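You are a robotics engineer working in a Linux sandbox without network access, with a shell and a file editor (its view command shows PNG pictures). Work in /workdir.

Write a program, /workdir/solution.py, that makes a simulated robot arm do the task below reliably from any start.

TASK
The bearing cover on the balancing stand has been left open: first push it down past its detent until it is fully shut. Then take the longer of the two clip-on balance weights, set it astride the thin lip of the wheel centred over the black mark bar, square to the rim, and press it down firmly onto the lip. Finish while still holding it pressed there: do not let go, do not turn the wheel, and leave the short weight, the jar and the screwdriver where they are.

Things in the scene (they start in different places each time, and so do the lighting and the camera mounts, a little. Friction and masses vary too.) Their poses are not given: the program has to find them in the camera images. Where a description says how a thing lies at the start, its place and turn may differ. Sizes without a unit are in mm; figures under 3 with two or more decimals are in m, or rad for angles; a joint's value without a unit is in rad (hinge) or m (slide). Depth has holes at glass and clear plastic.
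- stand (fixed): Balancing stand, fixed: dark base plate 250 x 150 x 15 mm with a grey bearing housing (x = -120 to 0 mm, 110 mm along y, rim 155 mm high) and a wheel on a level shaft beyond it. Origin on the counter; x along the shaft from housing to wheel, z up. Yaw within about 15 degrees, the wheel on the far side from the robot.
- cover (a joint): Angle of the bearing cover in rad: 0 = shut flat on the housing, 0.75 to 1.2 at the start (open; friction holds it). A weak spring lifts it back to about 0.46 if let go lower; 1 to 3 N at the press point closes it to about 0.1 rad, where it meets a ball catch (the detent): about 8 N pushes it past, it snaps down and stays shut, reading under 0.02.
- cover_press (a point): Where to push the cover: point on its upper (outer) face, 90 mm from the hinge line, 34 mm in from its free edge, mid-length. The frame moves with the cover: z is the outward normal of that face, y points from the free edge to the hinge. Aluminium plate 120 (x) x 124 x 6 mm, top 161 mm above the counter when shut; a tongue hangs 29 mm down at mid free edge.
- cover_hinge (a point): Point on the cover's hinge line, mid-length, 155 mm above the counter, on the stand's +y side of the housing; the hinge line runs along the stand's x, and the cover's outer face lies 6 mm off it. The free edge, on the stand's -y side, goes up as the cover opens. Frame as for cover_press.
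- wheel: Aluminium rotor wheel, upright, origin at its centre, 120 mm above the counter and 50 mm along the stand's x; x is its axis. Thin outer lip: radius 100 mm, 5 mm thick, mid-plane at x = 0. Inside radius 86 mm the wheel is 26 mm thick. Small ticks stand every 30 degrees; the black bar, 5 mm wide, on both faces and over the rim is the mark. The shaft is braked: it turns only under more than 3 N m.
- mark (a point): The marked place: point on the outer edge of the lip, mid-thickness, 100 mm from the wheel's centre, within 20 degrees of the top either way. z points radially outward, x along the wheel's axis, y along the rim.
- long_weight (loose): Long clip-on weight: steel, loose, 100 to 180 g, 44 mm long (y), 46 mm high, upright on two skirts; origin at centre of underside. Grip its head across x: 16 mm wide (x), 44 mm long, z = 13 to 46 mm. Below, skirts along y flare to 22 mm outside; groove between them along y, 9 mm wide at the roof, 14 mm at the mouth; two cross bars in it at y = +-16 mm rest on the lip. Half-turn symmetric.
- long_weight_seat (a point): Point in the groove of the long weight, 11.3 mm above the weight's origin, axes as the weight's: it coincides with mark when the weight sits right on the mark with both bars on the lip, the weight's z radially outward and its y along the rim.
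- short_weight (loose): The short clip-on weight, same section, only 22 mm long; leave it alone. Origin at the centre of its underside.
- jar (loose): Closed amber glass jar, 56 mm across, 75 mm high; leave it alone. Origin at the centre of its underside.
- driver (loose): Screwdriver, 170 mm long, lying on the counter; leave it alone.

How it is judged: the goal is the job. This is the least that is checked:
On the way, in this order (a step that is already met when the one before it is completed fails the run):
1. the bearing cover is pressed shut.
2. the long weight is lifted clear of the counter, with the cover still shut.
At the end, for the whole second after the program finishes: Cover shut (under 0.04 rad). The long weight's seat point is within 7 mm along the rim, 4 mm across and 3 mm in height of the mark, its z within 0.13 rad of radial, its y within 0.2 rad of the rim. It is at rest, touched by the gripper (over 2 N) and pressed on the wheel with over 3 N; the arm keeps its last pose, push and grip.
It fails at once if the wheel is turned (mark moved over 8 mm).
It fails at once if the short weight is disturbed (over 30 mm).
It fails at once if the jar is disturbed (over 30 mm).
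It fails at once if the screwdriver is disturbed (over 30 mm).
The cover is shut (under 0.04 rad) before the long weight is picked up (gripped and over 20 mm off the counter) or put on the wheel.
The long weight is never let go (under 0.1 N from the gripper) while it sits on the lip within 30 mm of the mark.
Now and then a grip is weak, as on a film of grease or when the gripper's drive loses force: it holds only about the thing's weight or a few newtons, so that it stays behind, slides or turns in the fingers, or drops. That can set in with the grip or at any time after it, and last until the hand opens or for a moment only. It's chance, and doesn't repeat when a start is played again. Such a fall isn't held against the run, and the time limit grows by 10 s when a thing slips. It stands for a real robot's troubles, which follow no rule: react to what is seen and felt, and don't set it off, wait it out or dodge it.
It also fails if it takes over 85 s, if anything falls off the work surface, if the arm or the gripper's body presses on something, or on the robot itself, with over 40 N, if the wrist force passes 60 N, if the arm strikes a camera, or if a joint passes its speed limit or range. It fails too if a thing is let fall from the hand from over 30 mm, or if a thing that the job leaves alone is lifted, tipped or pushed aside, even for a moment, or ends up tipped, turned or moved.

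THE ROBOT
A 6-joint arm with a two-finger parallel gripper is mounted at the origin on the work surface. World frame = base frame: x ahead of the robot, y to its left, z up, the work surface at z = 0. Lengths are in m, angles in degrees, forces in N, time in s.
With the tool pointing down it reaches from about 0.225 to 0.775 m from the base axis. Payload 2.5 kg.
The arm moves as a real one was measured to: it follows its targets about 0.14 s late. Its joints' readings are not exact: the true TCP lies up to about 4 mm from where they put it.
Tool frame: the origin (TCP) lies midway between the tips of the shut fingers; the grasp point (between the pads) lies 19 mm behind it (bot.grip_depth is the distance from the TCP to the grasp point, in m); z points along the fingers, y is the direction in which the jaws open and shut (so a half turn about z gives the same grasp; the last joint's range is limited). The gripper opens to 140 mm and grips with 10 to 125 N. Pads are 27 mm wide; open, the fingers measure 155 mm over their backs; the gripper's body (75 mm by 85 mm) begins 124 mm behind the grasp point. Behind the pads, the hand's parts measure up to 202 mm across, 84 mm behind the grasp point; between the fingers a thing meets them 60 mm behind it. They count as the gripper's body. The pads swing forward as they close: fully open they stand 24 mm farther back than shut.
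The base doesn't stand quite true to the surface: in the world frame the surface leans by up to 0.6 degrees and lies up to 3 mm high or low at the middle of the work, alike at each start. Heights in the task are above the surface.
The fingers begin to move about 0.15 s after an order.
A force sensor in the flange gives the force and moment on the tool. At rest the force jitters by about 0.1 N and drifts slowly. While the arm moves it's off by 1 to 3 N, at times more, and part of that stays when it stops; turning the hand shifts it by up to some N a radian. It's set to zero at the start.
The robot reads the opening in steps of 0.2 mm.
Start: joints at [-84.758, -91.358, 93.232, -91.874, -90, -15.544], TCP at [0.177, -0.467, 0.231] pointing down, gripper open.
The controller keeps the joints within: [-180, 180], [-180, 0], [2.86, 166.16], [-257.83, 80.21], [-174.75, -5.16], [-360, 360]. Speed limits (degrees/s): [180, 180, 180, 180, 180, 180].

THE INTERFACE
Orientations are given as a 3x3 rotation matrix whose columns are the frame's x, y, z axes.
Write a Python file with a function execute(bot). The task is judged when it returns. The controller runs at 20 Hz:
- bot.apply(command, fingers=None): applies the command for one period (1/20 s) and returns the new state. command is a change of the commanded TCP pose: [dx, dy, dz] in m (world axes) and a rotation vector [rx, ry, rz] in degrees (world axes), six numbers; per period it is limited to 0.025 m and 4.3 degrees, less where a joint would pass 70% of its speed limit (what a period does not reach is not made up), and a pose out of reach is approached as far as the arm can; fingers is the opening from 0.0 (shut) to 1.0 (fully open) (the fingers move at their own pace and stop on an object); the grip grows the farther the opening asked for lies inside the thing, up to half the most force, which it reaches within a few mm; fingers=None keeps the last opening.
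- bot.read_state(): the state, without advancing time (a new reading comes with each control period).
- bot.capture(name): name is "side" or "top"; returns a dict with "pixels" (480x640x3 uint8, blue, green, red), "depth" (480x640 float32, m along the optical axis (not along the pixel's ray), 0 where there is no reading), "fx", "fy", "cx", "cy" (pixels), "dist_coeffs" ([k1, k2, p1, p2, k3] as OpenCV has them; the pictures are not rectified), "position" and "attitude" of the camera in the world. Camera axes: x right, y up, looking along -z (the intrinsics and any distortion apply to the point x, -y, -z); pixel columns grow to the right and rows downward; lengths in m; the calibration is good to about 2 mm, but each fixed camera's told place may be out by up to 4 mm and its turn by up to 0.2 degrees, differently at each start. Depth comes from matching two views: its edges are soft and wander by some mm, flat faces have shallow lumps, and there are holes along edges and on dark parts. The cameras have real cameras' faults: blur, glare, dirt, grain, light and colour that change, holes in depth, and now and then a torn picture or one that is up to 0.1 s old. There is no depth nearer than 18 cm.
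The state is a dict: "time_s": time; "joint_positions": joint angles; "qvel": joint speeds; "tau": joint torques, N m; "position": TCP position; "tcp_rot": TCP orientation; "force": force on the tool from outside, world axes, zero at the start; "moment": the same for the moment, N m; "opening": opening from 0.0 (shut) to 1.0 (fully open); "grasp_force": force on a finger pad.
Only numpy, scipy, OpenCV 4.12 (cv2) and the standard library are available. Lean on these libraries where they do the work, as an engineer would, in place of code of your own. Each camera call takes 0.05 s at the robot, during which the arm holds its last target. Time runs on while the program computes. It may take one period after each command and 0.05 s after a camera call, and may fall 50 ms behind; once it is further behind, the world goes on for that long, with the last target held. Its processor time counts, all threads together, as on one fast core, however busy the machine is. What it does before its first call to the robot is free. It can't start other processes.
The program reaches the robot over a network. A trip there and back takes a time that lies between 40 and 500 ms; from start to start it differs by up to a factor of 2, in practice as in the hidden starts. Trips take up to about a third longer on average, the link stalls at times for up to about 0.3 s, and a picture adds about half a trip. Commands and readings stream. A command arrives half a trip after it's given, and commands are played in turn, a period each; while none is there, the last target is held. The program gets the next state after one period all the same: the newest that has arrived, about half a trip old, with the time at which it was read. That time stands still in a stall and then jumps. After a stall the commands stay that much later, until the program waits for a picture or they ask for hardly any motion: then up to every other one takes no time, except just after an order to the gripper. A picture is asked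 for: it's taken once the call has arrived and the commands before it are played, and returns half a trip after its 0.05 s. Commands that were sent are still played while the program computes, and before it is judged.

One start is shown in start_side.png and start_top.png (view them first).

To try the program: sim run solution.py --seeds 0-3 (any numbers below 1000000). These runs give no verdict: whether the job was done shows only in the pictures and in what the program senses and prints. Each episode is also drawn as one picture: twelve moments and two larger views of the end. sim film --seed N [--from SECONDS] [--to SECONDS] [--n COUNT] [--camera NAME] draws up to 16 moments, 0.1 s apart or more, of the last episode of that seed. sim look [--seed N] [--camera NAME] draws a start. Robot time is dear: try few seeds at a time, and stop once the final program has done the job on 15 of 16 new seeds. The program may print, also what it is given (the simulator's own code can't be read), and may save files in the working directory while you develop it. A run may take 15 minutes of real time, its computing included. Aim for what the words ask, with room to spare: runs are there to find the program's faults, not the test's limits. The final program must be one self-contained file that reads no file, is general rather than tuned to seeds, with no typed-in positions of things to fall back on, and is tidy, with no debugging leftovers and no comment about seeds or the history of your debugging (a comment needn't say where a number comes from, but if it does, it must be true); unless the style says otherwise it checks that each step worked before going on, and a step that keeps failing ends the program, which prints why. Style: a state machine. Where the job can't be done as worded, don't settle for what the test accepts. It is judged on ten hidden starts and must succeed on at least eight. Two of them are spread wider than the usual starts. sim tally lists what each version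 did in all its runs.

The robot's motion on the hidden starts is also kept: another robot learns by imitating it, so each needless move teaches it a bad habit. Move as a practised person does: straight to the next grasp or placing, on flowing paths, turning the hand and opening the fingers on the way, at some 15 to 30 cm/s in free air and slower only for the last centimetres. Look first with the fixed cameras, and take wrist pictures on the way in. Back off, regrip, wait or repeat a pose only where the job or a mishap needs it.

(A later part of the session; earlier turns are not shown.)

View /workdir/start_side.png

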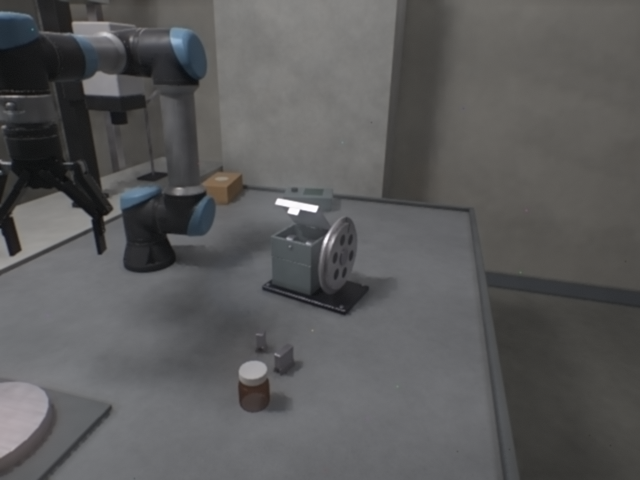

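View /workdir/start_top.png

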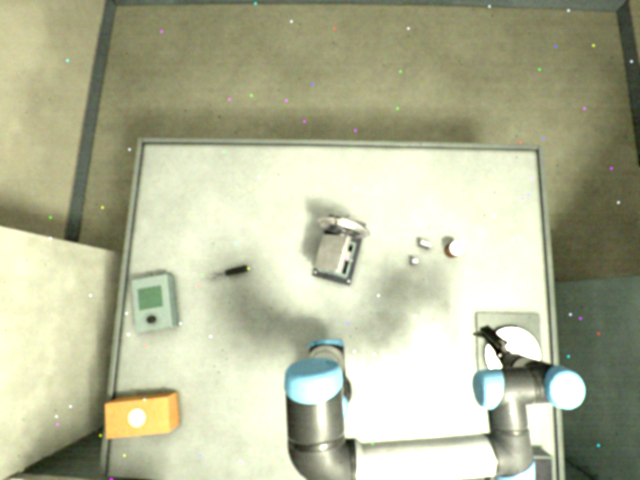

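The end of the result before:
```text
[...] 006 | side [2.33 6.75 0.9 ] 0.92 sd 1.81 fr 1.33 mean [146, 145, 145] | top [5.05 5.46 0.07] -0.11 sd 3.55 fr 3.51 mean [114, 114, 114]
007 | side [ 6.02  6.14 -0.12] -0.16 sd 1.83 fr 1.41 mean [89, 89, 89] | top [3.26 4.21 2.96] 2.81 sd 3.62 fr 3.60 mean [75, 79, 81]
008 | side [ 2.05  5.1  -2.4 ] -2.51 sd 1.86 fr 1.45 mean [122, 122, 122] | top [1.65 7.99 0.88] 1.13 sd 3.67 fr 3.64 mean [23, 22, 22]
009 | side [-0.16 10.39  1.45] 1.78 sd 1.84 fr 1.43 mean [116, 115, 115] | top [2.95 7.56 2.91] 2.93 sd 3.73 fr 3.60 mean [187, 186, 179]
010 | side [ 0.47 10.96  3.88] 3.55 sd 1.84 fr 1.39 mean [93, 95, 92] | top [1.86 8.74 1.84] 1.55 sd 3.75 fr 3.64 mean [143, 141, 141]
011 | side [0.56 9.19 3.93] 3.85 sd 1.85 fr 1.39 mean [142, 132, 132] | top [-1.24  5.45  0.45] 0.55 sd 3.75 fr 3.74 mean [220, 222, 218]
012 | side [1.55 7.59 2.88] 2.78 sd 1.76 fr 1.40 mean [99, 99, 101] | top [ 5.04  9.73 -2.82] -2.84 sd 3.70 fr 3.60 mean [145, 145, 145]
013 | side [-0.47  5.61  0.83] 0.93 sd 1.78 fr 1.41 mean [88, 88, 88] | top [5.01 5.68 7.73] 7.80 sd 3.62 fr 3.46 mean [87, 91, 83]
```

```bash
cd /workdir; cat > per.py <<'EOF'
import pickle,glob,numpy as np,cv2,time
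from scipy.optimize import least_squares
from scipy import ndimage
from scipy.spatial.transform import Rotation as Rot
np.set_printoptions(precision=2,suppress=True,linewidth=180)
def rz(a): c,s=np.cos(a),np.sin(a); return np.array([[c,-s,0],[s,c,0],[0,0,1.]])
def rx(a): c,s=np.cos(a),np.sin(a); return np.array([[1.,0,0],[0,c,-s],[0,s,c]])
class View:
    def __init__(s,shots):
        c=shots[0]
        s.K=np.array([[c['fx'],0,c['cx']],[0,c['fy'],c['cy']],[0,0,1]]); s.dist=c['dist_coeffs']
        v,u=np.mgrid[:480,:640]
        n=cv2.undistortPoints(np.dstack([u,v]).reshape(-1,1,2).astype(np.float32),s.K,s.dist).reshape(480,640,2)
        s.rays=np.dstack([n[...,0],-n[...,1],-np.ones((480,640))])
        s.R=c['attitude'].copy(); s.t=c['position'].copy()
        D=np.array([c['depth'] for c in shots]); k=(D>0).sum(0)
        s.depth=D.sum(0)/np.maximum(k,1); s.valid=k>=(len(shots)+1)//2
        s.gray=np.mean([c['pixels'].mean(2) for c in shots],0).astype(np.float32)
        P=s.cloud()
        m=s.valid&(abs(P[...,2])<.02)&(P[...,0]>.2)&(P[...,0]<.8)&(abs(P[...,1]+.1)<.45)
        p=P[m][::3]; k=np.ones(len(p),bool); A=np.c_[p[:,0]-.5,p[:,1]+.1,np.ones(len(p))]
        for i in range(4):
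            w=np.linalg.lstsq(A[k],p[k,2],rcond=None)[0]; r=p[:,2]-A@w; k=abs(r)<2.5*r[k].std()
        s.plane=w
        L=Rot.from_rotvec([-w[1],w[0],0]).as_matrix(); o=np.array([.5,-.1,0])
        s.R=L@s.R; s.t=L@(s.t-o-[0,0,w[2]])+o
        s.P=s.cloud()
    def cloud(s): return (s.rays*s.depth[...,None])@s.R.T+s.t
    def project(s,p):
        q=(np.asarray(p).reshape(-1,3)-s.t)@s.R*[1,-1,-1]
        return cv2.projectPoints(q,np.zeros(3),np.zeros(3),s.K,s.dist)[0].reshape(np.shape(p)[:-1]+(2,))
def box(p,lo,hi):
    lo,hi=np.array(lo),np.array(hi); d=abs(p-(lo+hi)/2)-(hi-lo)/2
    return np.linalg.norm(np.maximum(d,0),axis=-1)+np.minimum(d.max(-1),0)
def disc(p,r,h):
    d=np.stack([abs(p[...,0]-.05)-h,np.hypot(p[...,1],p[...,2]-.12)-r],-1)
    return np.linalg.norm(np.maximum(d,0),axis=-1)+np.minimum(d.max(-1),0)
HY=.058
def sdf(p,a):
    c=(p-[0,HY,.155])@rx(-a)
    return np.minimum.reduce([box(p,[-.12,-.055,0],[0,.055,.155]),box(c,[-.12,-.124,0],[0,0,.006]),disc(p,.1,.0025),disc(p,.086,.013)])
def local(p,x): return (p-[x[0],x[1],0])@rz(x[2])
def fit(p,x0,sc=.003):
    r=least_squares(lambda x:sdf(local(p,x),x[3]),x0,loss='cauchy',f_scale=sc,x_scale=[.01,.01,.1,.1],max_nfev=25)
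    return r.x,r.cost
def load(f):
    o=pickle.load(open(f,'rb')); return View(o['side'][:3]),View(o['top'][:3])
def coarse(S,T):
    P=T.P; m=T.valid&(P[...,2]>.1)&(P[...,2]<.3)&(P[...,0]>.22)&(P[...,0]<.85)&(abs(P[...,1])<.4)
    lab,n=ndimage.label(ndimage.binary_closing(m,iterations=2)); m&=lab==np.argmax(np.bincount(lab[m]))
    c=P[m].mean(0)
    pts=[V.P[V.valid&(np.linalg.norm(V.P[...,:2]-c[:2],axis=-1)<.17)&(V.P[...,2]>.03)&(V.P[...,2]<.3)] for V in(S,T)]
    p=np.vstack([pts[0][::12],pts[1][::4]])
    x=min((fit(p,[c[0]+.02,c[1],y,1.],.008) for y in(-.25,.25)),key=lambda r:r[1])[0]
    return x,pts
if __name__=='__main__':
    ims=np.zeros((3,2,700,700,3),np.uint8); X=[]
    for f in sorted(glob.glob('data/c*.pkl')):
        S,T=load(f); t=time.time(); x,pts=coarse(S,T); t=time.time()-t
        xs=[fit(p,x)[0] for p in pts]; X.append(xs)
        print(f[-7:-4],x*[1e3,1e3,57.3,1],(xs[0]-xs[1])*[1e3,1e3,57.3,57.3],t)
        for k,V in enumerate((S,T)):
            q=local(V.P[V.valid],xs[k]); q=q[(abs(q[:,:2])<.17).all(1)&(q[:,2]>.008)&(q[:,2]<.3)]
            for j,(a,b,oa,ob) in enumerate(((0,1,.175,.175),(0,2,.175,.02),(1,2,.175,.02))):
                u=((q[:,a]+oa)*2000).astype(int); v=699-((q[:,b]+ob)*2000).astype(int)
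                ims[j,k][v,u]=np.minimum(ims[j,k][v,u].astype(int)+70,255)
    pickle.dump(X,open('X.pkl','wb'))
    ims[:,:,:,50::100,2]|=90; ims[0,:,49::100,:,2]|=90; ims[1:,:,59::100,:,2]|=90
    cv2.imwrite('v.png',np.vstack([np.hstack(ims[:,k]) for k in(0,1)]))
EOF
python3 per.py
```

View /workdir/v.png

```text
000 [547.24 -49.06 -14.75   1.11] [-6.21 -5.74  0.68  3.58] 0.050836801528930664
001 [564.56  42.17  12.5    0.92] [ 3.32 -8.11  2.09 -1.61] 0.0552518367767334
002 [473.56 137.27 -11.88   0.99] [-5.04 -0.18 -0.08 -2.28] 0.060682058334350586
003 [597.93 103.64 -12.8    1.01] [ 0.18 -2.67  0.22  0.19] 0.04530906677246094
004 [586.03  86.81   1.73   0.76] [ 0.29 -1.12  0.08 -3.04] 0.05637335777282715
005 [633.15  -8.56  -6.49  -5.51] [-0.04 -2.78  2.   -2.87] 0.060092926025390625
006 [508.42   7.84  -8.24   0.86] [-1.99 -2.35  1.19 -0.97] 0.05480074882507324
007 [543.49 142.    -3.97   1.13] [ 3.99  1.78  0.72 -0.5 ] 0.05294942855834961
008 [573.24  70.93   7.78   1.12] [-0.92 -6.61  0.65  0.6 ] 0.05332612991333008
009 [561.4   66.52   7.34   1.05] [-6.75 -7.51  2.18  3.47] 0.04767918586730957
010 [620.1  -25.49 -10.85   0.94] [-1.72  1.11  1.07 -0.59] 0.06417465209960938
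011 [520.67  16.96 -12.82   0.8 ] [ 6.24 -1.88  1.54 -3.98] 0.051453590393066406
012 [423.53 239.79  -9.35   0.91] [-6.85 -5.84  0.9  -3.35] 0.05155801773071289
013 [522.98 135.5   -6.81   0.74] [-6.32  0.49 -0.85 -0.58] 0.05258440971374512
```

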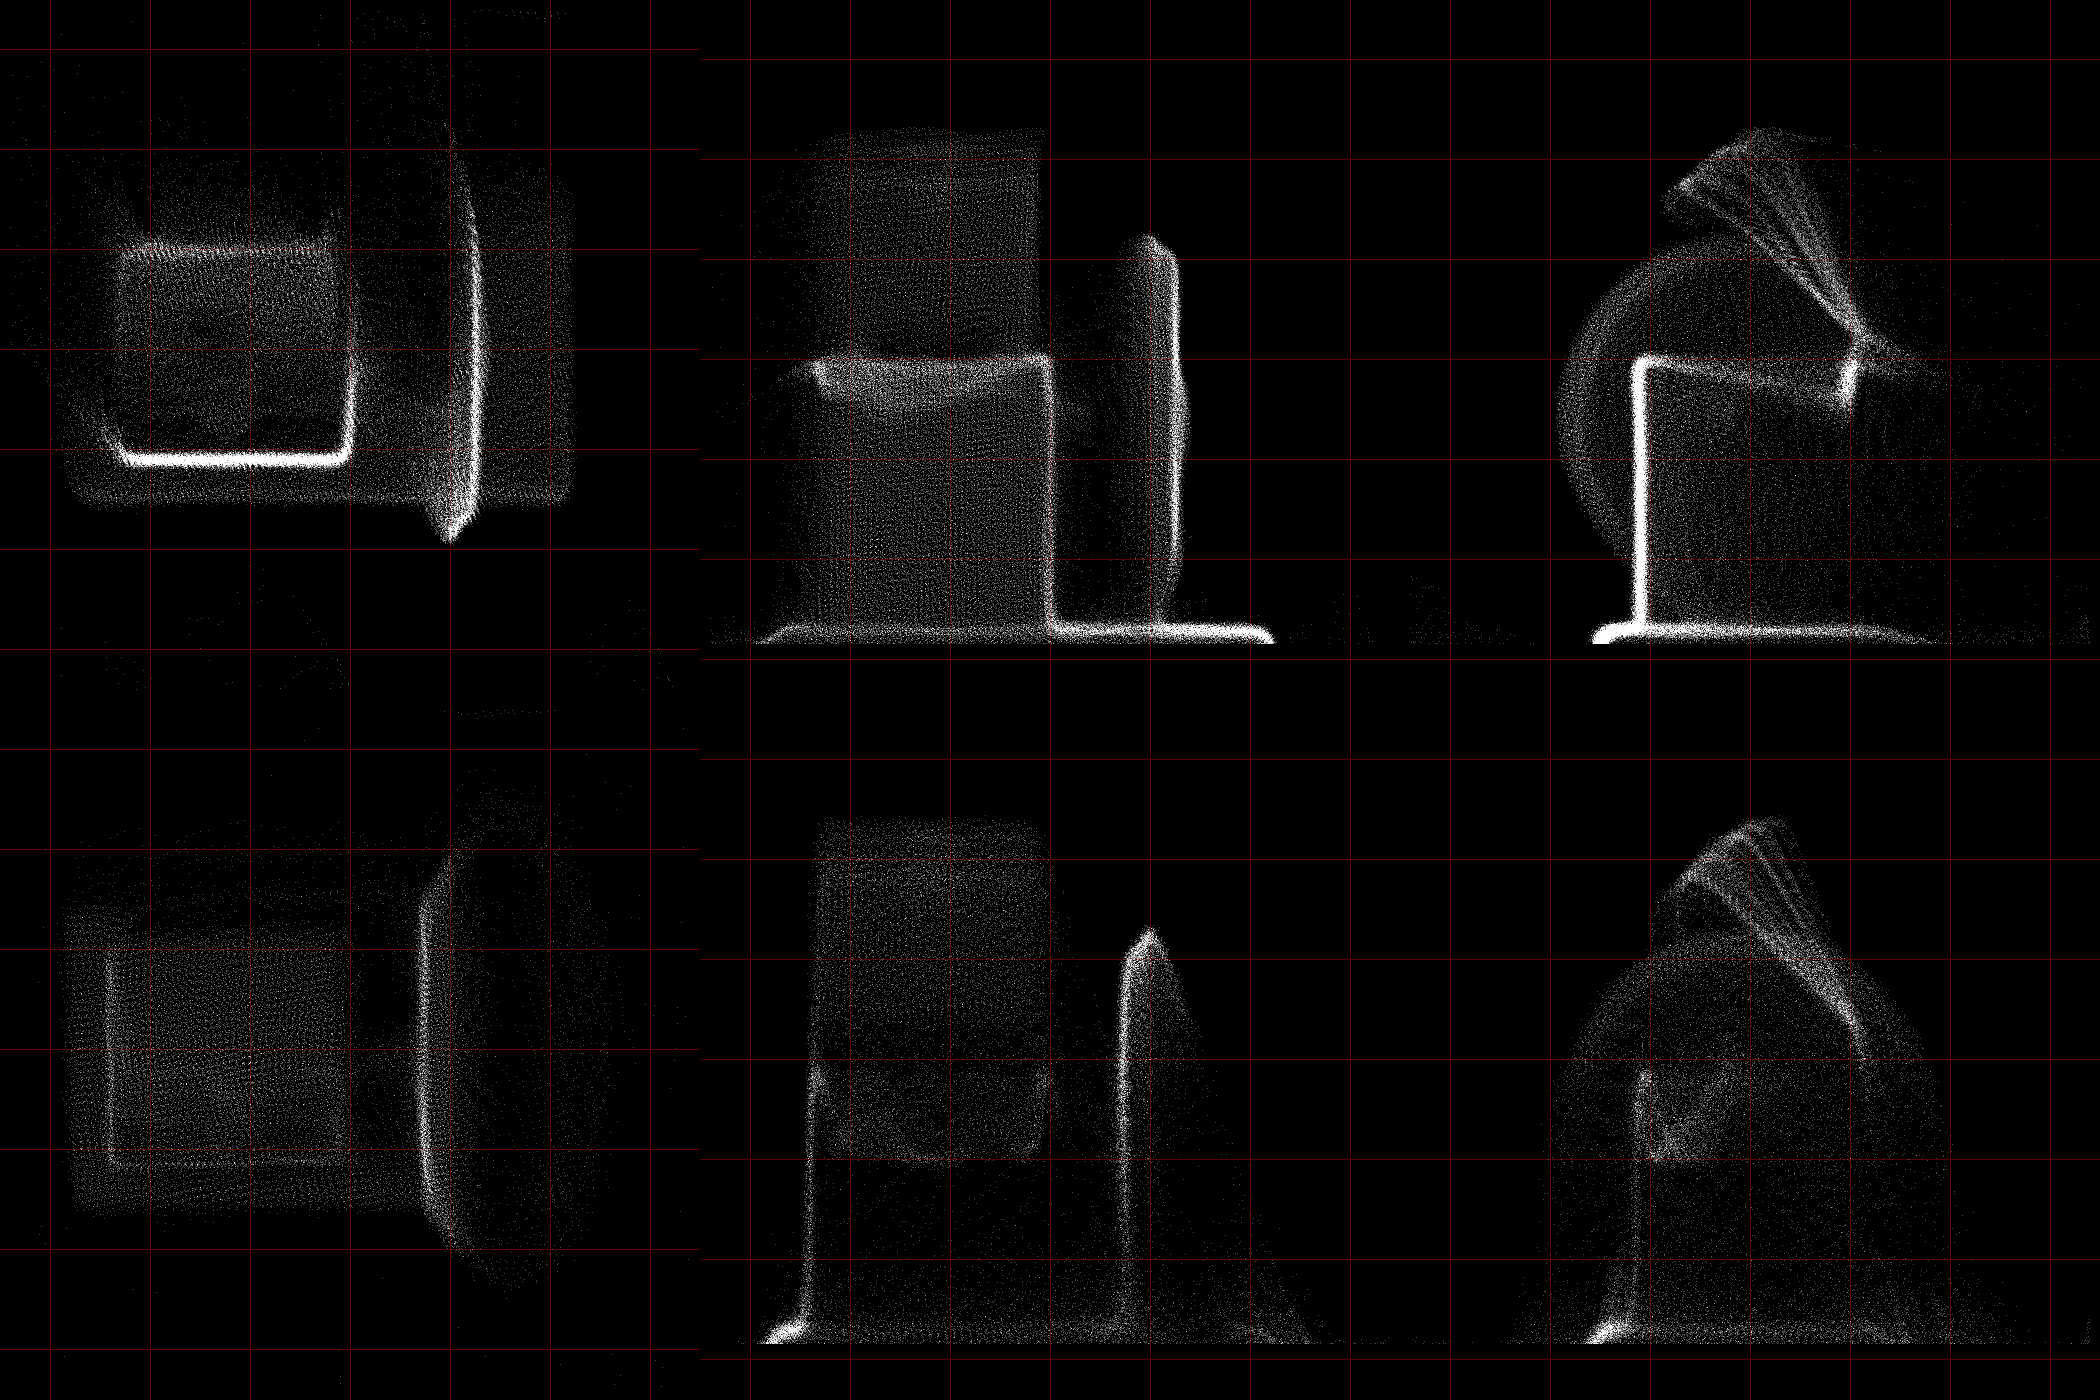

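```bash
cd /workdir; cat > ren.py <<'EOF'
from per import *
def hit_box(o,d,lo,hi):
    inv=1/d; a=(np.float32(lo)-o)[:,None]*inv; b=(np.float32(hi)-o)[:,None]*inv
    n=np.minimum(a,b).max(0); f=np.maximum(a,b).min(0)
    return np.where(n<f,n,np.inf)
def hit_disc(o,d,x0,x1,r):
    oy,oz=o[1],o[2]-.12
    A=d[1]**2+d[2]**2; B=oy*d[1]+oz*d[2]; D=B*B-A*(oy*oy+oz*oz-r*r); q=np.sqrt(np.maximum(D,0))
    a,b=(x0-o[0])/d[0],(x1-o[0])/d[0]
    n=np.maximum((-B-q)/A,np.minimum(a,b)); f=np.minimum((-B+q)/A,np.maximum(a,b))
    return np.where((D>0)&(n<f),n,np.inf)
class Patch:
    def __init__(s,V,pts,pad=6,ss=2):
        uv=V.project(pts); s.V=V; s.ss=ss
        u0,v0=np.maximum(uv.min(0).astype(int)-pad,0); u1,v1=np.minimum(uv.max(0).astype(int)+pad,[640,480])
        s.sl=np.s_[v0:v1,u0:u1]; s.o=np.array([u0,v0]); s.size=(u1-u0,v1-v0)
        r=cv2.resize(V.rays[s.sl],None,fx=ss,fy=ss); s.shape=r.shape[:2]
        s.d=np.ascontiguousarray((r.reshape(-1,3)@V.R.T).T)
        s.depth=V.depth[s.sl]; s.valid=V.valid[s.sl]; s.gray=V.gray[s.sl]
        s.floor=-V.t[2]/s.d[2]
    def rays(s,R,t): return R.T@(s.V.t-t), R.T@s.d
    def soft(s,z,sig): return cv2.resize(cv2.GaussianBlur(z.reshape(s.shape),(0,0),sig*s.ss),s.size,interpolation=cv2.INTER_AREA)
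G=dict(hy=.058,px0=-.135,wall=.006,fl=.10)
def stand(pa,x,G=G):
    o,d=pa.rays(rz(x[2]),np.array([x[0],x[1],0]))
    z=[pa.floor,hit_box(o,d,[G['px0'],-.075,0],[G['px0']+.25,.075,.015]),hit_box(o,d,[-.12,-.055,0],[0,.055,.155]),hit_disc(o,d,.0475,.0525,.1),hit_disc(o,d,.037,.063,.086),hit_disc(o,d,-.01,.066,.012)]
    R=rx(-x[3]); oc,dc=R.T@(o-[0,G['hy'],.155]),R.T@d
    z.append(hit_box(oc,dc,[-.12,-.124,0],[0,0,.006]))
    z=np.array(z); return z.min(0),z.argmin(0)
def corners(x): return np.array([[a,b,c] for a in(-.135,.115) for b in(-.1,.1) for c in(0,.27)])@rz(x[2]).T+[x[0],x[1],0]
if __name__=='__main__':
    X=pickle.load(open('X.pkl','rb')); rows=[]
    for i in (0,1,6):
      row=[]
      for k,V in enumerate(load('data/c%03d.pkl'%i)):
        x=X[i][k]; pa=Patch(V,corners(x)); z,idn=stand(pa,x)
        for sig in (.5,1,1.5,2,2.5):
            r=pa.depth-pa.soft(z,sig); print(i,k,sig,np.mean(np.minimum(abs(r[pa.valid]),.02))*1e3, np.mean(np.minimum(abs(pa.depth-1/pa.soft(1/z,sig))[pa.valid],.02))*1e3)
        r=pa.depth-pa.soft(z,1.2)
        im=cv2.applyColorMap(np.clip(128+r*128/.02,0,255).astype(np.uint8),cv2.COLORMAP_JET); im[~pa.valid]=0
        s=4 if k==0 else 5
        g=cv2.cvtColor(cv2.resize(pa.gray,None,fx=s*1.,fy=s*1.,interpolation=cv2.INTER_CUBIC).clip(0,255).astype(np.uint8),cv2.COLOR_GRAY2BGR)
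        I=cv2.resize(idn.reshape(pa.shape).astype(np.uint8),g.shape[1::-1],interpolation=cv2.INTER_NEAREST)
        g[:-1,:-1][(I[1:,1:]!=I[:-1,:-1])]=(0,0,255)
        for a in (g,cv2.resize(im,None,fx=s,fy=s,interpolation=cv2.INTER_NEAREST)):
            c=np.zeros((600,520,3),np.uint8); a=a[:600,:520]; c[:a.shape[0],:a.shape[1]]=a; row.append(c)
      rows.append(np.hstack(row))
    cv2.imwrite('v.png',np.vstack(rows))
EOF
python3 ren.py
```

View /workdir/v.png

```text
0 0 0.5 7.190568394142089 7.192258480314807
0 0 1 7.090574995034137 7.083479344314446
0 0 1.5 7.09845862952484 7.0570839299756765
0 0 2 7.396231637528033 7.344753510543076
0 0 2.5 7.855040504525004 7.8167788562203615
0 1 0.5 4.319509405189965 4.320096907681111
0 1 1 4.354909070224163 4.3603839099537876
0 1 1.5 4.547521175186841 4.556482992276802
0 1 2 4.898268361076471 4.902746238090041
0 1 2.5 5.385817882136312 5.387428960552687
1 0 0.5 8.387855125741282 8.36889639019004
1 0 1 8.23160887569947 8.22875550974112
1 0 1.5 8.32542293329367 8.303122320115545
1 0 2 8.942978001183253 8.92753055456332
1 0 2.5 9.677054996727215 9.66415081153553
1 1 0.5 3.676990684293838 3.674574521885726
1 1 1 3.5661969619038603 3.5625448532943595
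1 1 1.5 3.925168449807304 3.918528554296319
1 1 2 4.486385688899801 4.467142591825013
1 1 2.5 5.133200975164431 5.116725967337796
6 0 0.5 7.929427355024778 7.914927239361546
6 0 1 7.853605377114469 7.8424895966731984
6 0 1.5 7.897832076675795 7.8834387831063175
6 0 2 8.223612019749435 8.173376054389394
6 0 2.5 8.662983374287318 8.616138396777972
6 1 0.5 3.663072150971724 3.670088127355483
6 1 1 3.6053377019370116 3.61277631172427
6 1 1.5 3.9143744394125157 3.9231647779266057
6 1 2 4.485432867222627 4.475328808747238
6 1 2.5 5.084092807391391 5.067836472535975
```

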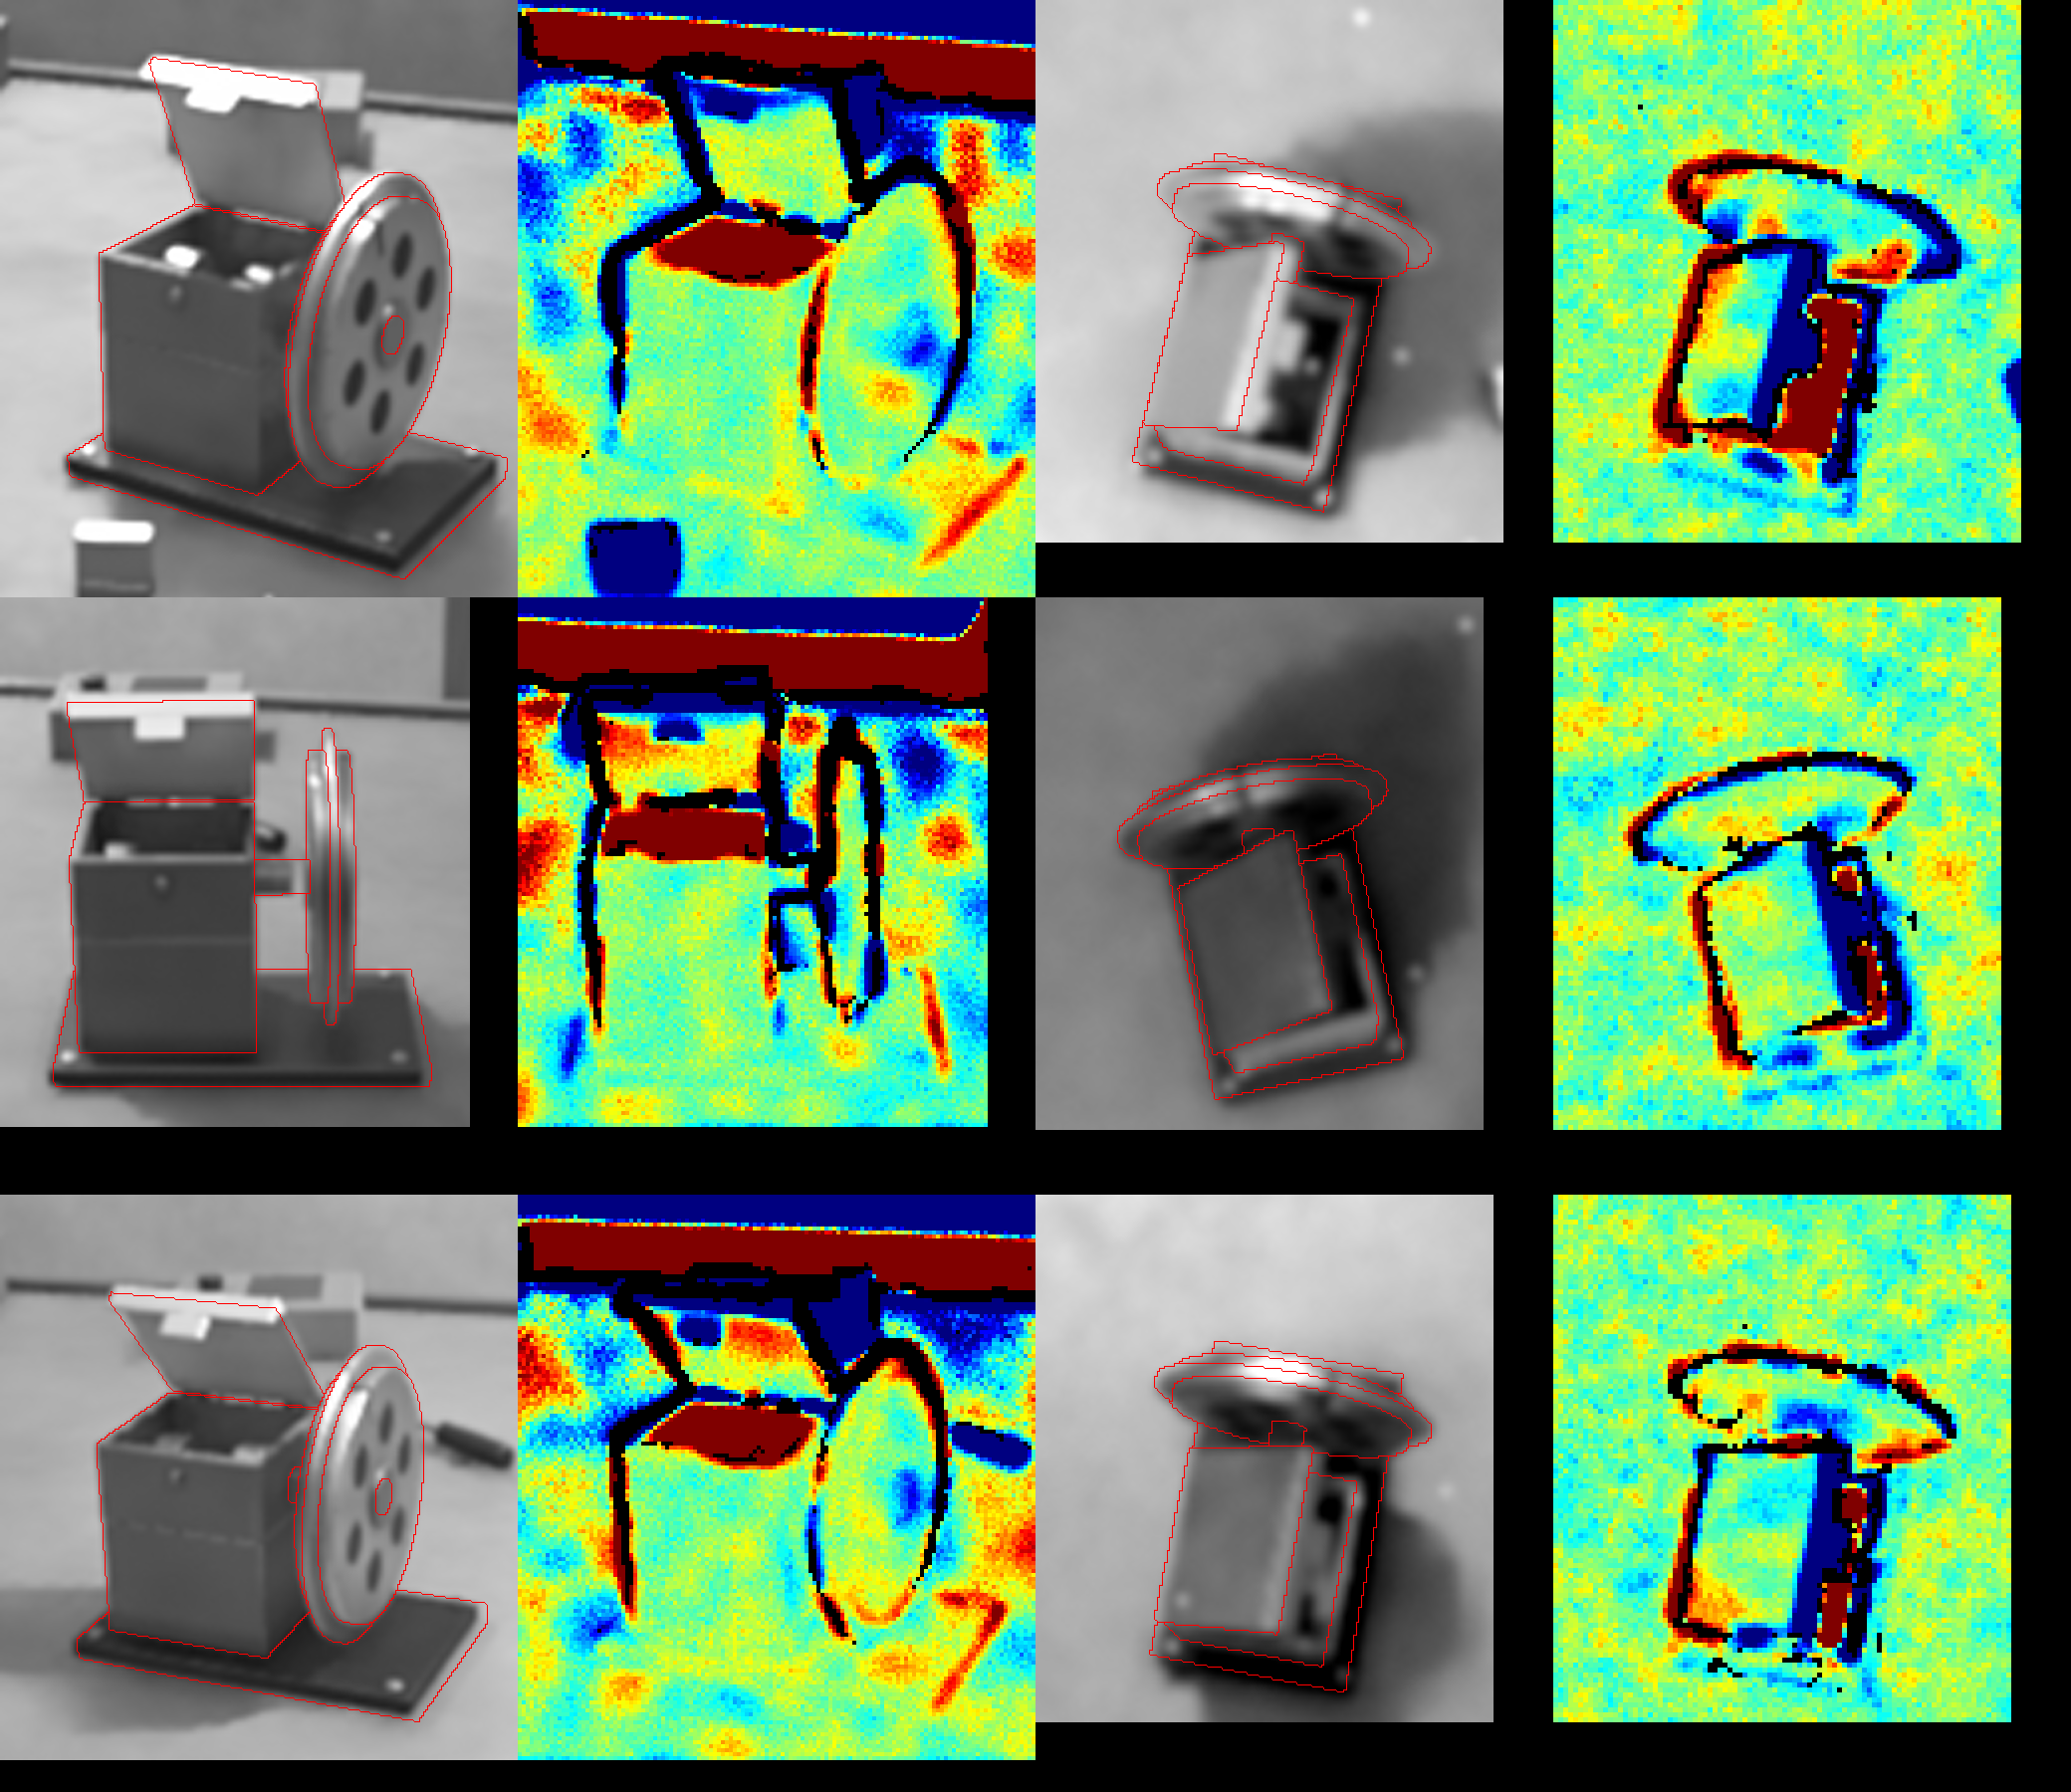

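```bash
cd /workdir; cat > ren2.py <<'EOF'
from ren import *
G=dict(hy=.059,px0=-.14,wall=.006,fl=.10,flg=.012,hub=.018,hubx=.07,sh=.012)
def exit_box(o,d,lo,hi):
    a=(np.float32(lo)-o)[:,None]/d; b=(np.float32(hi)-o)[:,None]/d
    return np.maximum(a,b).min(0)
def stand(pa,x,G=G):
    o,d=pa.rays(rz(x[2]),np.array([x[0],x[1],0]))
    h=hit_box(o,d,[-.12,-.055,0],[0,.055,.155]); w=G['wall']
    t=(.155-o[2])/d[2]
    inside=(abs(o[0]+t*d[0]+.06)<.06-w)&(abs(o[1]+t*d[1])<.055-w)
    h[inside]=exit_box(o,d[:,inside],[-.12+w,-.055+w,G['fl']],[-w,.055-w,.2])
    z=[pa.floor,hit_box(o,d,[G['px0'],-.075,0],[G['px0']+.25,.075,.015]),h,hit_disc(o,d,.0475,.0525,.1),hit_disc(o,d,.037,.063,.086),hit_disc(o,d,-.12,.05,G['sh']),hit_disc(o,d,.1-G['hubx'],G['hubx'],G['hub'])]
    R=rx(-x[3]); oc,dc=R.T@(o-[0,G['hy'],.155]),R.T@d
    z.append(hit_box(oc,dc,[-.12,-.124,0],[0,0,.006]))
    z.append(hit_box(oc,dc,[-.12,-.124,-G['flg']],[0,-.12,.006]))
    z.append(hit_box(oc,dc,[-.075,-.124,-.029],[-.045,-.12,.006]))
    z=np.array(z); return z.min(0),z.argmin(0)
def gn(pa,model,x,steps,sig=1.,it=6,noise=.003):
    x=np.array(x,float)
    for i in range(it):
        m=pa.soft(model(x),sig)
        if i%3==0:
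            J=np.stack([(pa.soft(model(x+e),sig)-pa.soft(model(x-e),sig))[pa.valid]/(2*e.max()) for e in np.diag(steps)],1)
        g=np.hypot(*np.gradient(m)); g=cv2.dilate(g,np.ones((3,3)))
        s=np.hypot(noise,.6*g)[pa.valid]; r=(pa.depth-m)[pa.valid]/s
        w=1/(1+(r/2)**2); A=J/s[:,None]
        x+=np.linalg.solve((A.T*w)@A,(A.T*w)@r)
    return x,np.log1p((r/2)**2).sum()
if __name__=='__main__':
    X=pickle.load(open('X.pkl','rb')); X2=[]; D=[]
    for i in range(14):
      xs=[]
      for k,V in enumerate(load('data/c%03d.pkl'%i)):
        x=X[i][k]; x[3]%=2*np.pi; pa=Patch(V,corners(x)); t=time.time()
        keys=list(G)
        x2,c=gn(pa,lambda x:stand(pa,x)[0],x,[.0015,.0015,.015,.02])
        t=time.time()-t
        x3,c=gn(pa,lambda x:stand(pa,x,{**G,**dict(zip(keys[:2]+['flg'],x[4:]))})[0],np.r_[x2,G['hy'],G['px0'],G['flg']],[.0015,.0015,.015,.02,.002,.002,.002])
        xs.append(x2); print(i,k,(x2-x)*[1e3,1e3,57.3,57.3],x3[4:]*1e3,round(t,2))
      X2.append(xs); D.append((xs[0]-xs[1])*[1e3,1e3,57.3,57.3])
    D=np.array(D); print(D,D.mean(0),D.std(0))
    pickle.dump(X2,open('X2.pkl','wb'))
EOF
OMP_NUM_THREADS=1 python3 ren2.py
```

```text
0 0 [-0.2   0.33  0.22 -0.36] [  59.16 -140.99   12.68] 0.2
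0 1 [-0.96 -4.72  0.51  2.83] [  60.16 -141.12   12.56] 0.09
1 0 [ 0.51 -0.28 -0.25  2.91] [  58.3  -140.23   14.13] 0.14
1 1 [ 0.47 -2.34  0.74  1.39] [  58.51 -140.88   11.08] 0.08
2 0 [-0.13 -0.01 -0.16  3.45] [  57.2  -140.43   12.14] 0.14
2 1 [-0.44 -1.23 -0.13  0.53] [  58.68 -141.48   13.74] 0.09
3 0 [0.   0.27 0.37 0.43] [  56.84 -139.75   12.16] 0.15
3 1 [-0.2  -1.89  0.56  1.45] [  60.03 -140.38   12.63] 0.09
4 0 [0.2  0.8  0.4  4.38] [  57.14 -139.1    13.69] 0.14
4 1 [-0.08 -2.34  0.4   1.13] [  58.28 -140.3    12.74] 0.06
5 0 [-0.16  0.57  0.07  3.43] [  58.37 -139.44   14.07] 0.18
5 1 [-0.28 -1.75  0.99  0.94] [  57.7  -138.77   10.8 ] 0.08
6 0 [-0.28  0.54  0.1   2.62] [  56.15 -140.97   10.54] 0.18
6 1 [-0.46 -2.76  1.08  1.58] [  60.83 -139.74   14.46] 0.09
7 0 [-0.25  0.45  0.09  3.37] [  58.09 -138.32   14.77] 0.13
7 1 [ 0.03 -1.57  0.03  1.43] [  60.33 -137.28    9.79] 0.08
8 0 [-0.43  0.49  0.35  2.69] [  57.58 -140.39   11.4 ] 0.13
8 1 [ 0.78 -5.85  0.99  3.62] [  61.21 -138.97   13.31] 0.08
9 0 [ 0.24  0.03 -0.07  0.08] [  57.94 -140.93   13.83] 0.14
9 1 [ 1.16 -5.23  1.15  3.24] [  58.62 -136.29   12.81] 0.08
10 0 [-0.2   0.62  0.21  3.91] [  58.33 -139.3    14.15] 0.21
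10 1 [-0.75 -3.24  0.89  2.12] [  58.8  -140.46   13.57] 0.09
11 0 [-0.53 -0.22 -0.02  3.97] [  56.04 -140.97   14.76] 0.17
11 1 [-0.64 -2.82  0.56  1.44] [  60.42 -138.72   15.45] 0.08
12 0 [-0.51 -0.54 -0.41  3.29] [  55.52 -142.94   11.07] 0.11
12 1 [-0.7  -0.53  0.57  0.57] [  60.64 -141.21   12.79] 0.09
13 0 [-0.07  0.08  0.14  2.43] [  56.24 -138.8    12.83] 0.14
13 1 [-0.18 -1.93 -0.16  0.67] [  60.35 -140.55   12.97] 0.08
[[-5.45 -0.69  0.39  0.38]
 [ 3.36 -6.05  1.1  -0.1 ]
 [-4.73  1.04 -0.11  0.64]
 [ 0.38 -0.5   0.03 -0.83]
 [ 0.57  2.03  0.08  0.21]
 [ 0.08 -0.46  1.08 -0.38]
 [-1.81  0.95  0.21  0.07]
 [ 3.7   3.8   0.79  1.44]
 [-2.12 -0.27  0.02 -0.34]
 [-7.66 -2.25  0.96  0.31]
 [-1.17  4.97  0.38  1.19]
 [ 6.35  0.72  0.96 -1.46]
 [-6.66 -5.85 -0.08 -0.63]
 [-6.21  2.5  -0.55  1.17]] [-1.53 -0.01  0.38  0.12] [4.11 3.03 0.5  0.79]
```

```bash
cd /workdir; cat > mk.py <<'EOF'
from ren2 import *
X=pickle.load(open('X2.pkl','rb'))
def samp(V,x,p):
    uv=V.project(p@rz(x[2]).T+[x[0],x[1],0]).astype(np.float32)
    return cv2.remap(V.gray,uv[...,0],uv[...,1],cv2.INTER_CUBIC)
def wp(xx,r,a): 
    xx,r,a=np.broadcast_arrays(xx,r,a); return np.stack([.05+xx,r*np.sin(a),.12+r*np.cos(a)],-1)
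def nrm(a): lo,hi=np.percentile(a,[1,99]); return np.clip((a-lo)/(hi-lo+1e-6)*255,0,255).astype(np.uint8)
out=[]
for i in range(14):
    S,T=load('data/c%03d.pkl'%i)
    a=np.radians(np.arange(-45,45,.25))[None]
    prof=np.r_[np.c_[np.linspace(.03,-.0025,40),np.full(40,.1)],np.c_[np.linspace(-.0025,-.013,30),np.linspace(.1,.086,30)],np.c_[np.full(50,-.013),np.linspace(.086,.03,50)]]
    t=nrm(samp(T,X[i][1],wp(prof[:,:1],prof[:,1:],a)))
    s=nrm(samp(S,X[i][0],wp(-prof[:,:1],prof[:,1:],a)))
    g=np.linspace(-.11,.11,240); Y,Z=np.meshgrid(g,-g)
    f=nrm(samp(S,X[i][0],np.dstack([Y*0+.063,Y,Z+.12])))
    im=np.hstack([np.vstack([t,s]),f]); im[:6,20:360:40]=255; im[116:124,20:360:40]=255; im[:12,180]=0
    out.append(cv2.copyMakeBorder(im,4,4,4,4,0))
out+=[out[0]*0]
cv2.imwrite('v.png',np.vstack([np.hstack(out[i:i+3]) for i in range(0,15,3)]))
EOF
python3 mk.py
```

View /workdir/v.png

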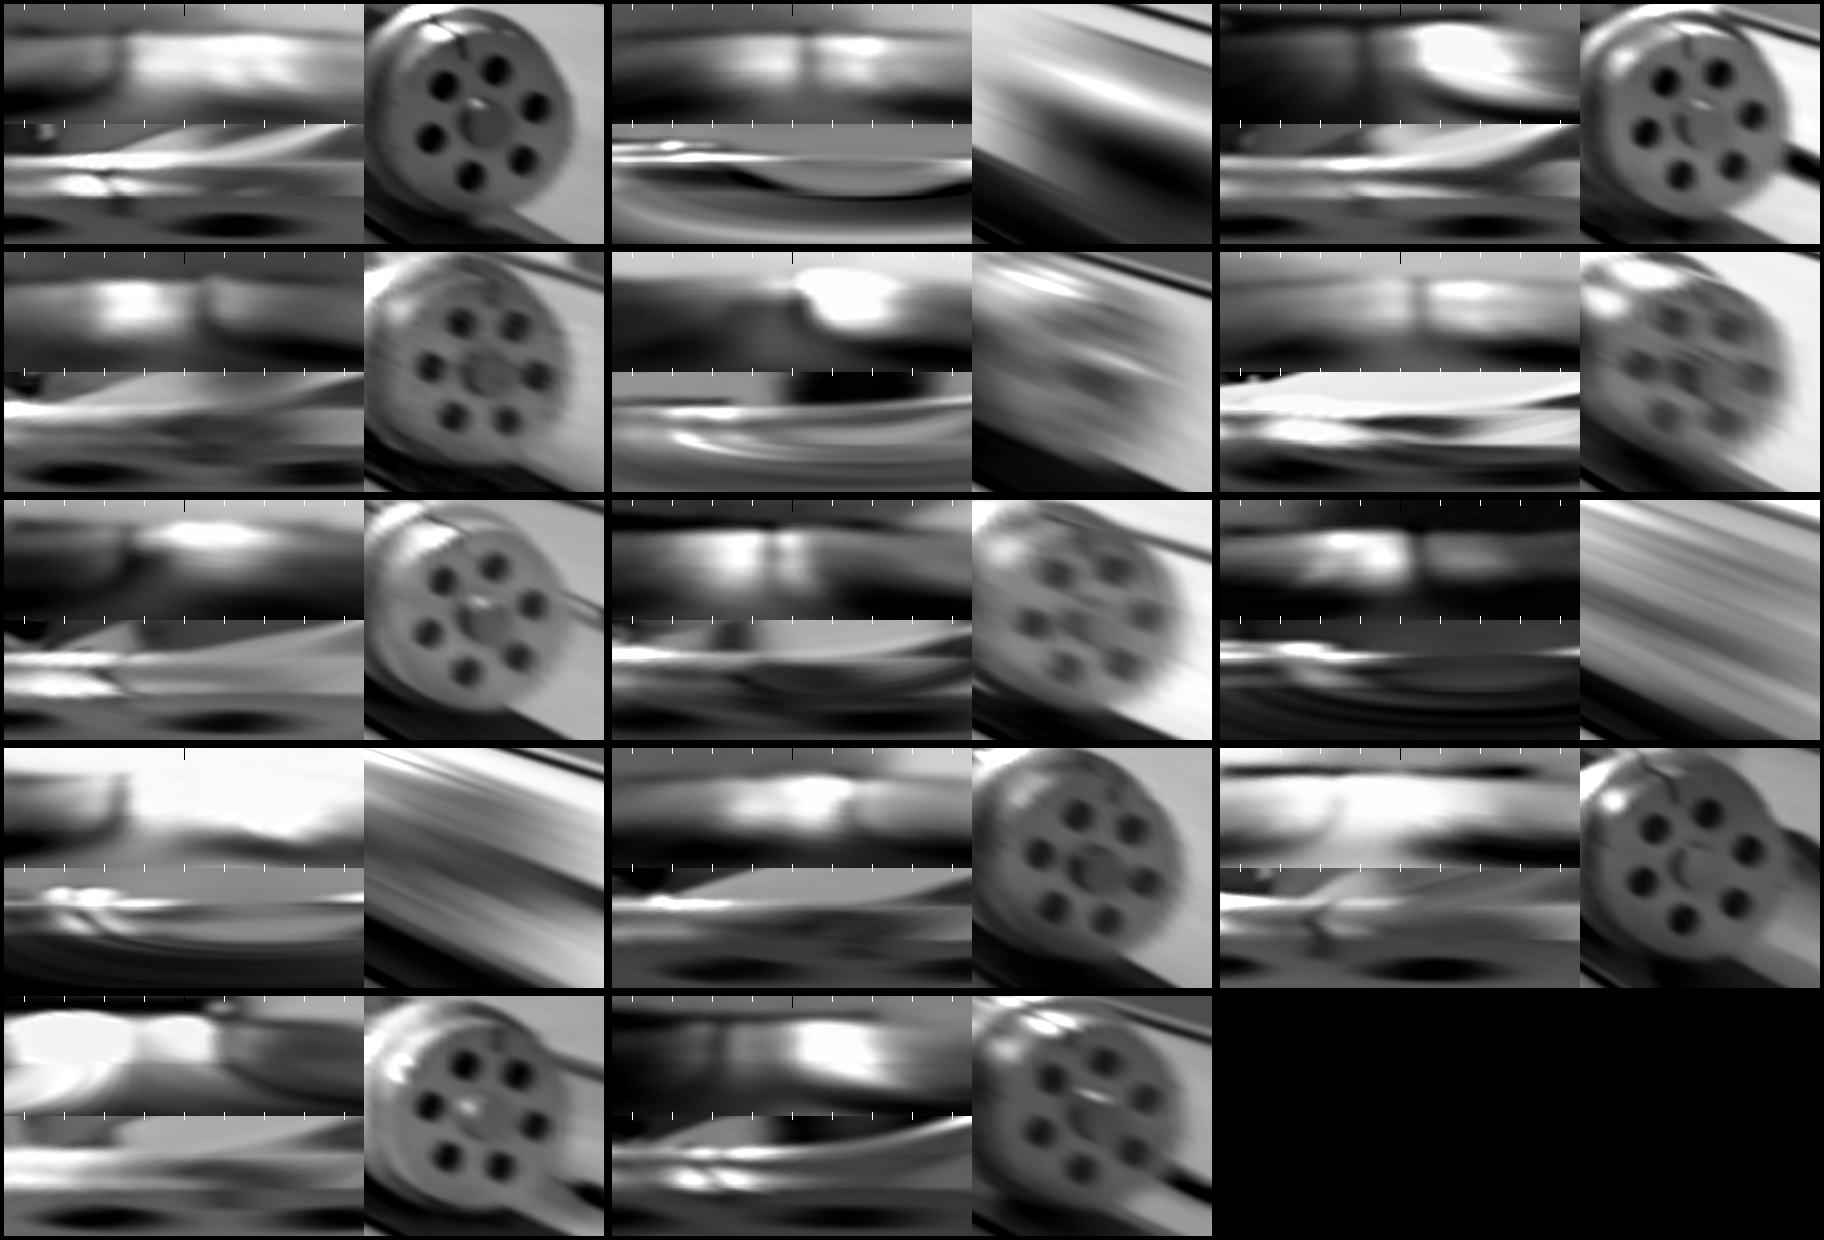

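```bash
cd /workdir; cat > mk2.py <<'EOF'
from ren2 import *
X=pickle.load(open('X2.pkl','rb'))
out=[]
for i in (4,11,12,9,6,13):
    o=pickle.load(open('data/c%03d.pkl'%i,'rb'))
    row=[]
    for k,(n,V) in enumerate(zip(('side','top'),load('data/c%03d.pkl'%i))):
        x=X[i][k]; u,v=V.project(np.array([.05,0,.2])@rz(x[2]).T+[x[0],x[1],0]).astype(int)
        im=np.mean([c['pixels'] for c in o[n]],0)
        a=im[v-15:v+15,u-25:u+25]; a=(a-a.min())/(a.max()-a.min())*255
        row.append(cv2.resize(a.astype(np.uint8),None,fx=10,fy=10,interpolation=cv2.INTER_NEAREST))
        if i==4 and k==1: np.set_printoptions(linewidth=200); print(V.gray[v-8:v+5,u-14:u+14].astype(int))
    out.append(np.hstack(row))
cv2.imwrite('v.png',np.vstack([np.hstack(out[i:i+2]) for i in range(0,6,2)]))
EOF
python3 mk2.py
```

View /workdir/v.png

```text
[[240 240 240 239 237 234 231 228 225 224 223 224 222 221 221 221 220 218 216 216 216 216 216 216 214 212 210 209]
 [239 238 239 239 237 234 231 228 225 223 222 221 218 218 218 218 218 216 215 213 214 214 213 212 211 209 208 208]
 [236 237 237 236 236 233 230 227 225 224 224 222 218 214 213 214 215 214 212 211 212 211 211 210 208 208 206 206]
 [234 235 234 234 234 234 239 245 250 253 255 253 242 218 208 211 214 212 209 206 206 206 207 206 205 204 204 204]
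 [230 230 232 234 242 253 255 255 255 255 255 255 255 245 211 211 214 210 204 197 195 193 193 193 193 193 194 195]
 [223 225 231 246 255 255 255 255 255 255 255 255 255 255 224 219 221 212 199 190 180 176 175 174 174 173 173 174]
 [214 223 242 255 255 255 255 255 255 255 255 255 255 255 233 231 229 215 200 185 174 168 164 163 159 154 150 147]
 [209 232 254 255 255 255 255 255 255 255 255 255 255 252 217 222 220 206 190 178 168 163 159 156 151 144 138 131]
 [206 236 255 255 255 255 255 255 255 255 255 255 254 184 167 177 178 169 159 150 145 144 143 141 139 132 129 125]
 [186 210 236 254 255 255 255 255 255 255 255 251 176 116 107 120 126 122 115 111 109 111 114 117 116 114 112 111]
 [155 171 192 221 250 255 255 255 255 255 255 232 150  88  71  85  92  92  88  85  84  85  91  99 100  98  94  90]
 [133 148 172 207 246 255 255 255 255 255 255 218 137  82  67  79  87  87  84  80  76  76  80  87  89  86  79  74]
 [120 135 157 187 222 249 255 255 255 255 228 168 111  76  71  83  91  92  87  82  76  72  73  77  76  73  70  65]]
```

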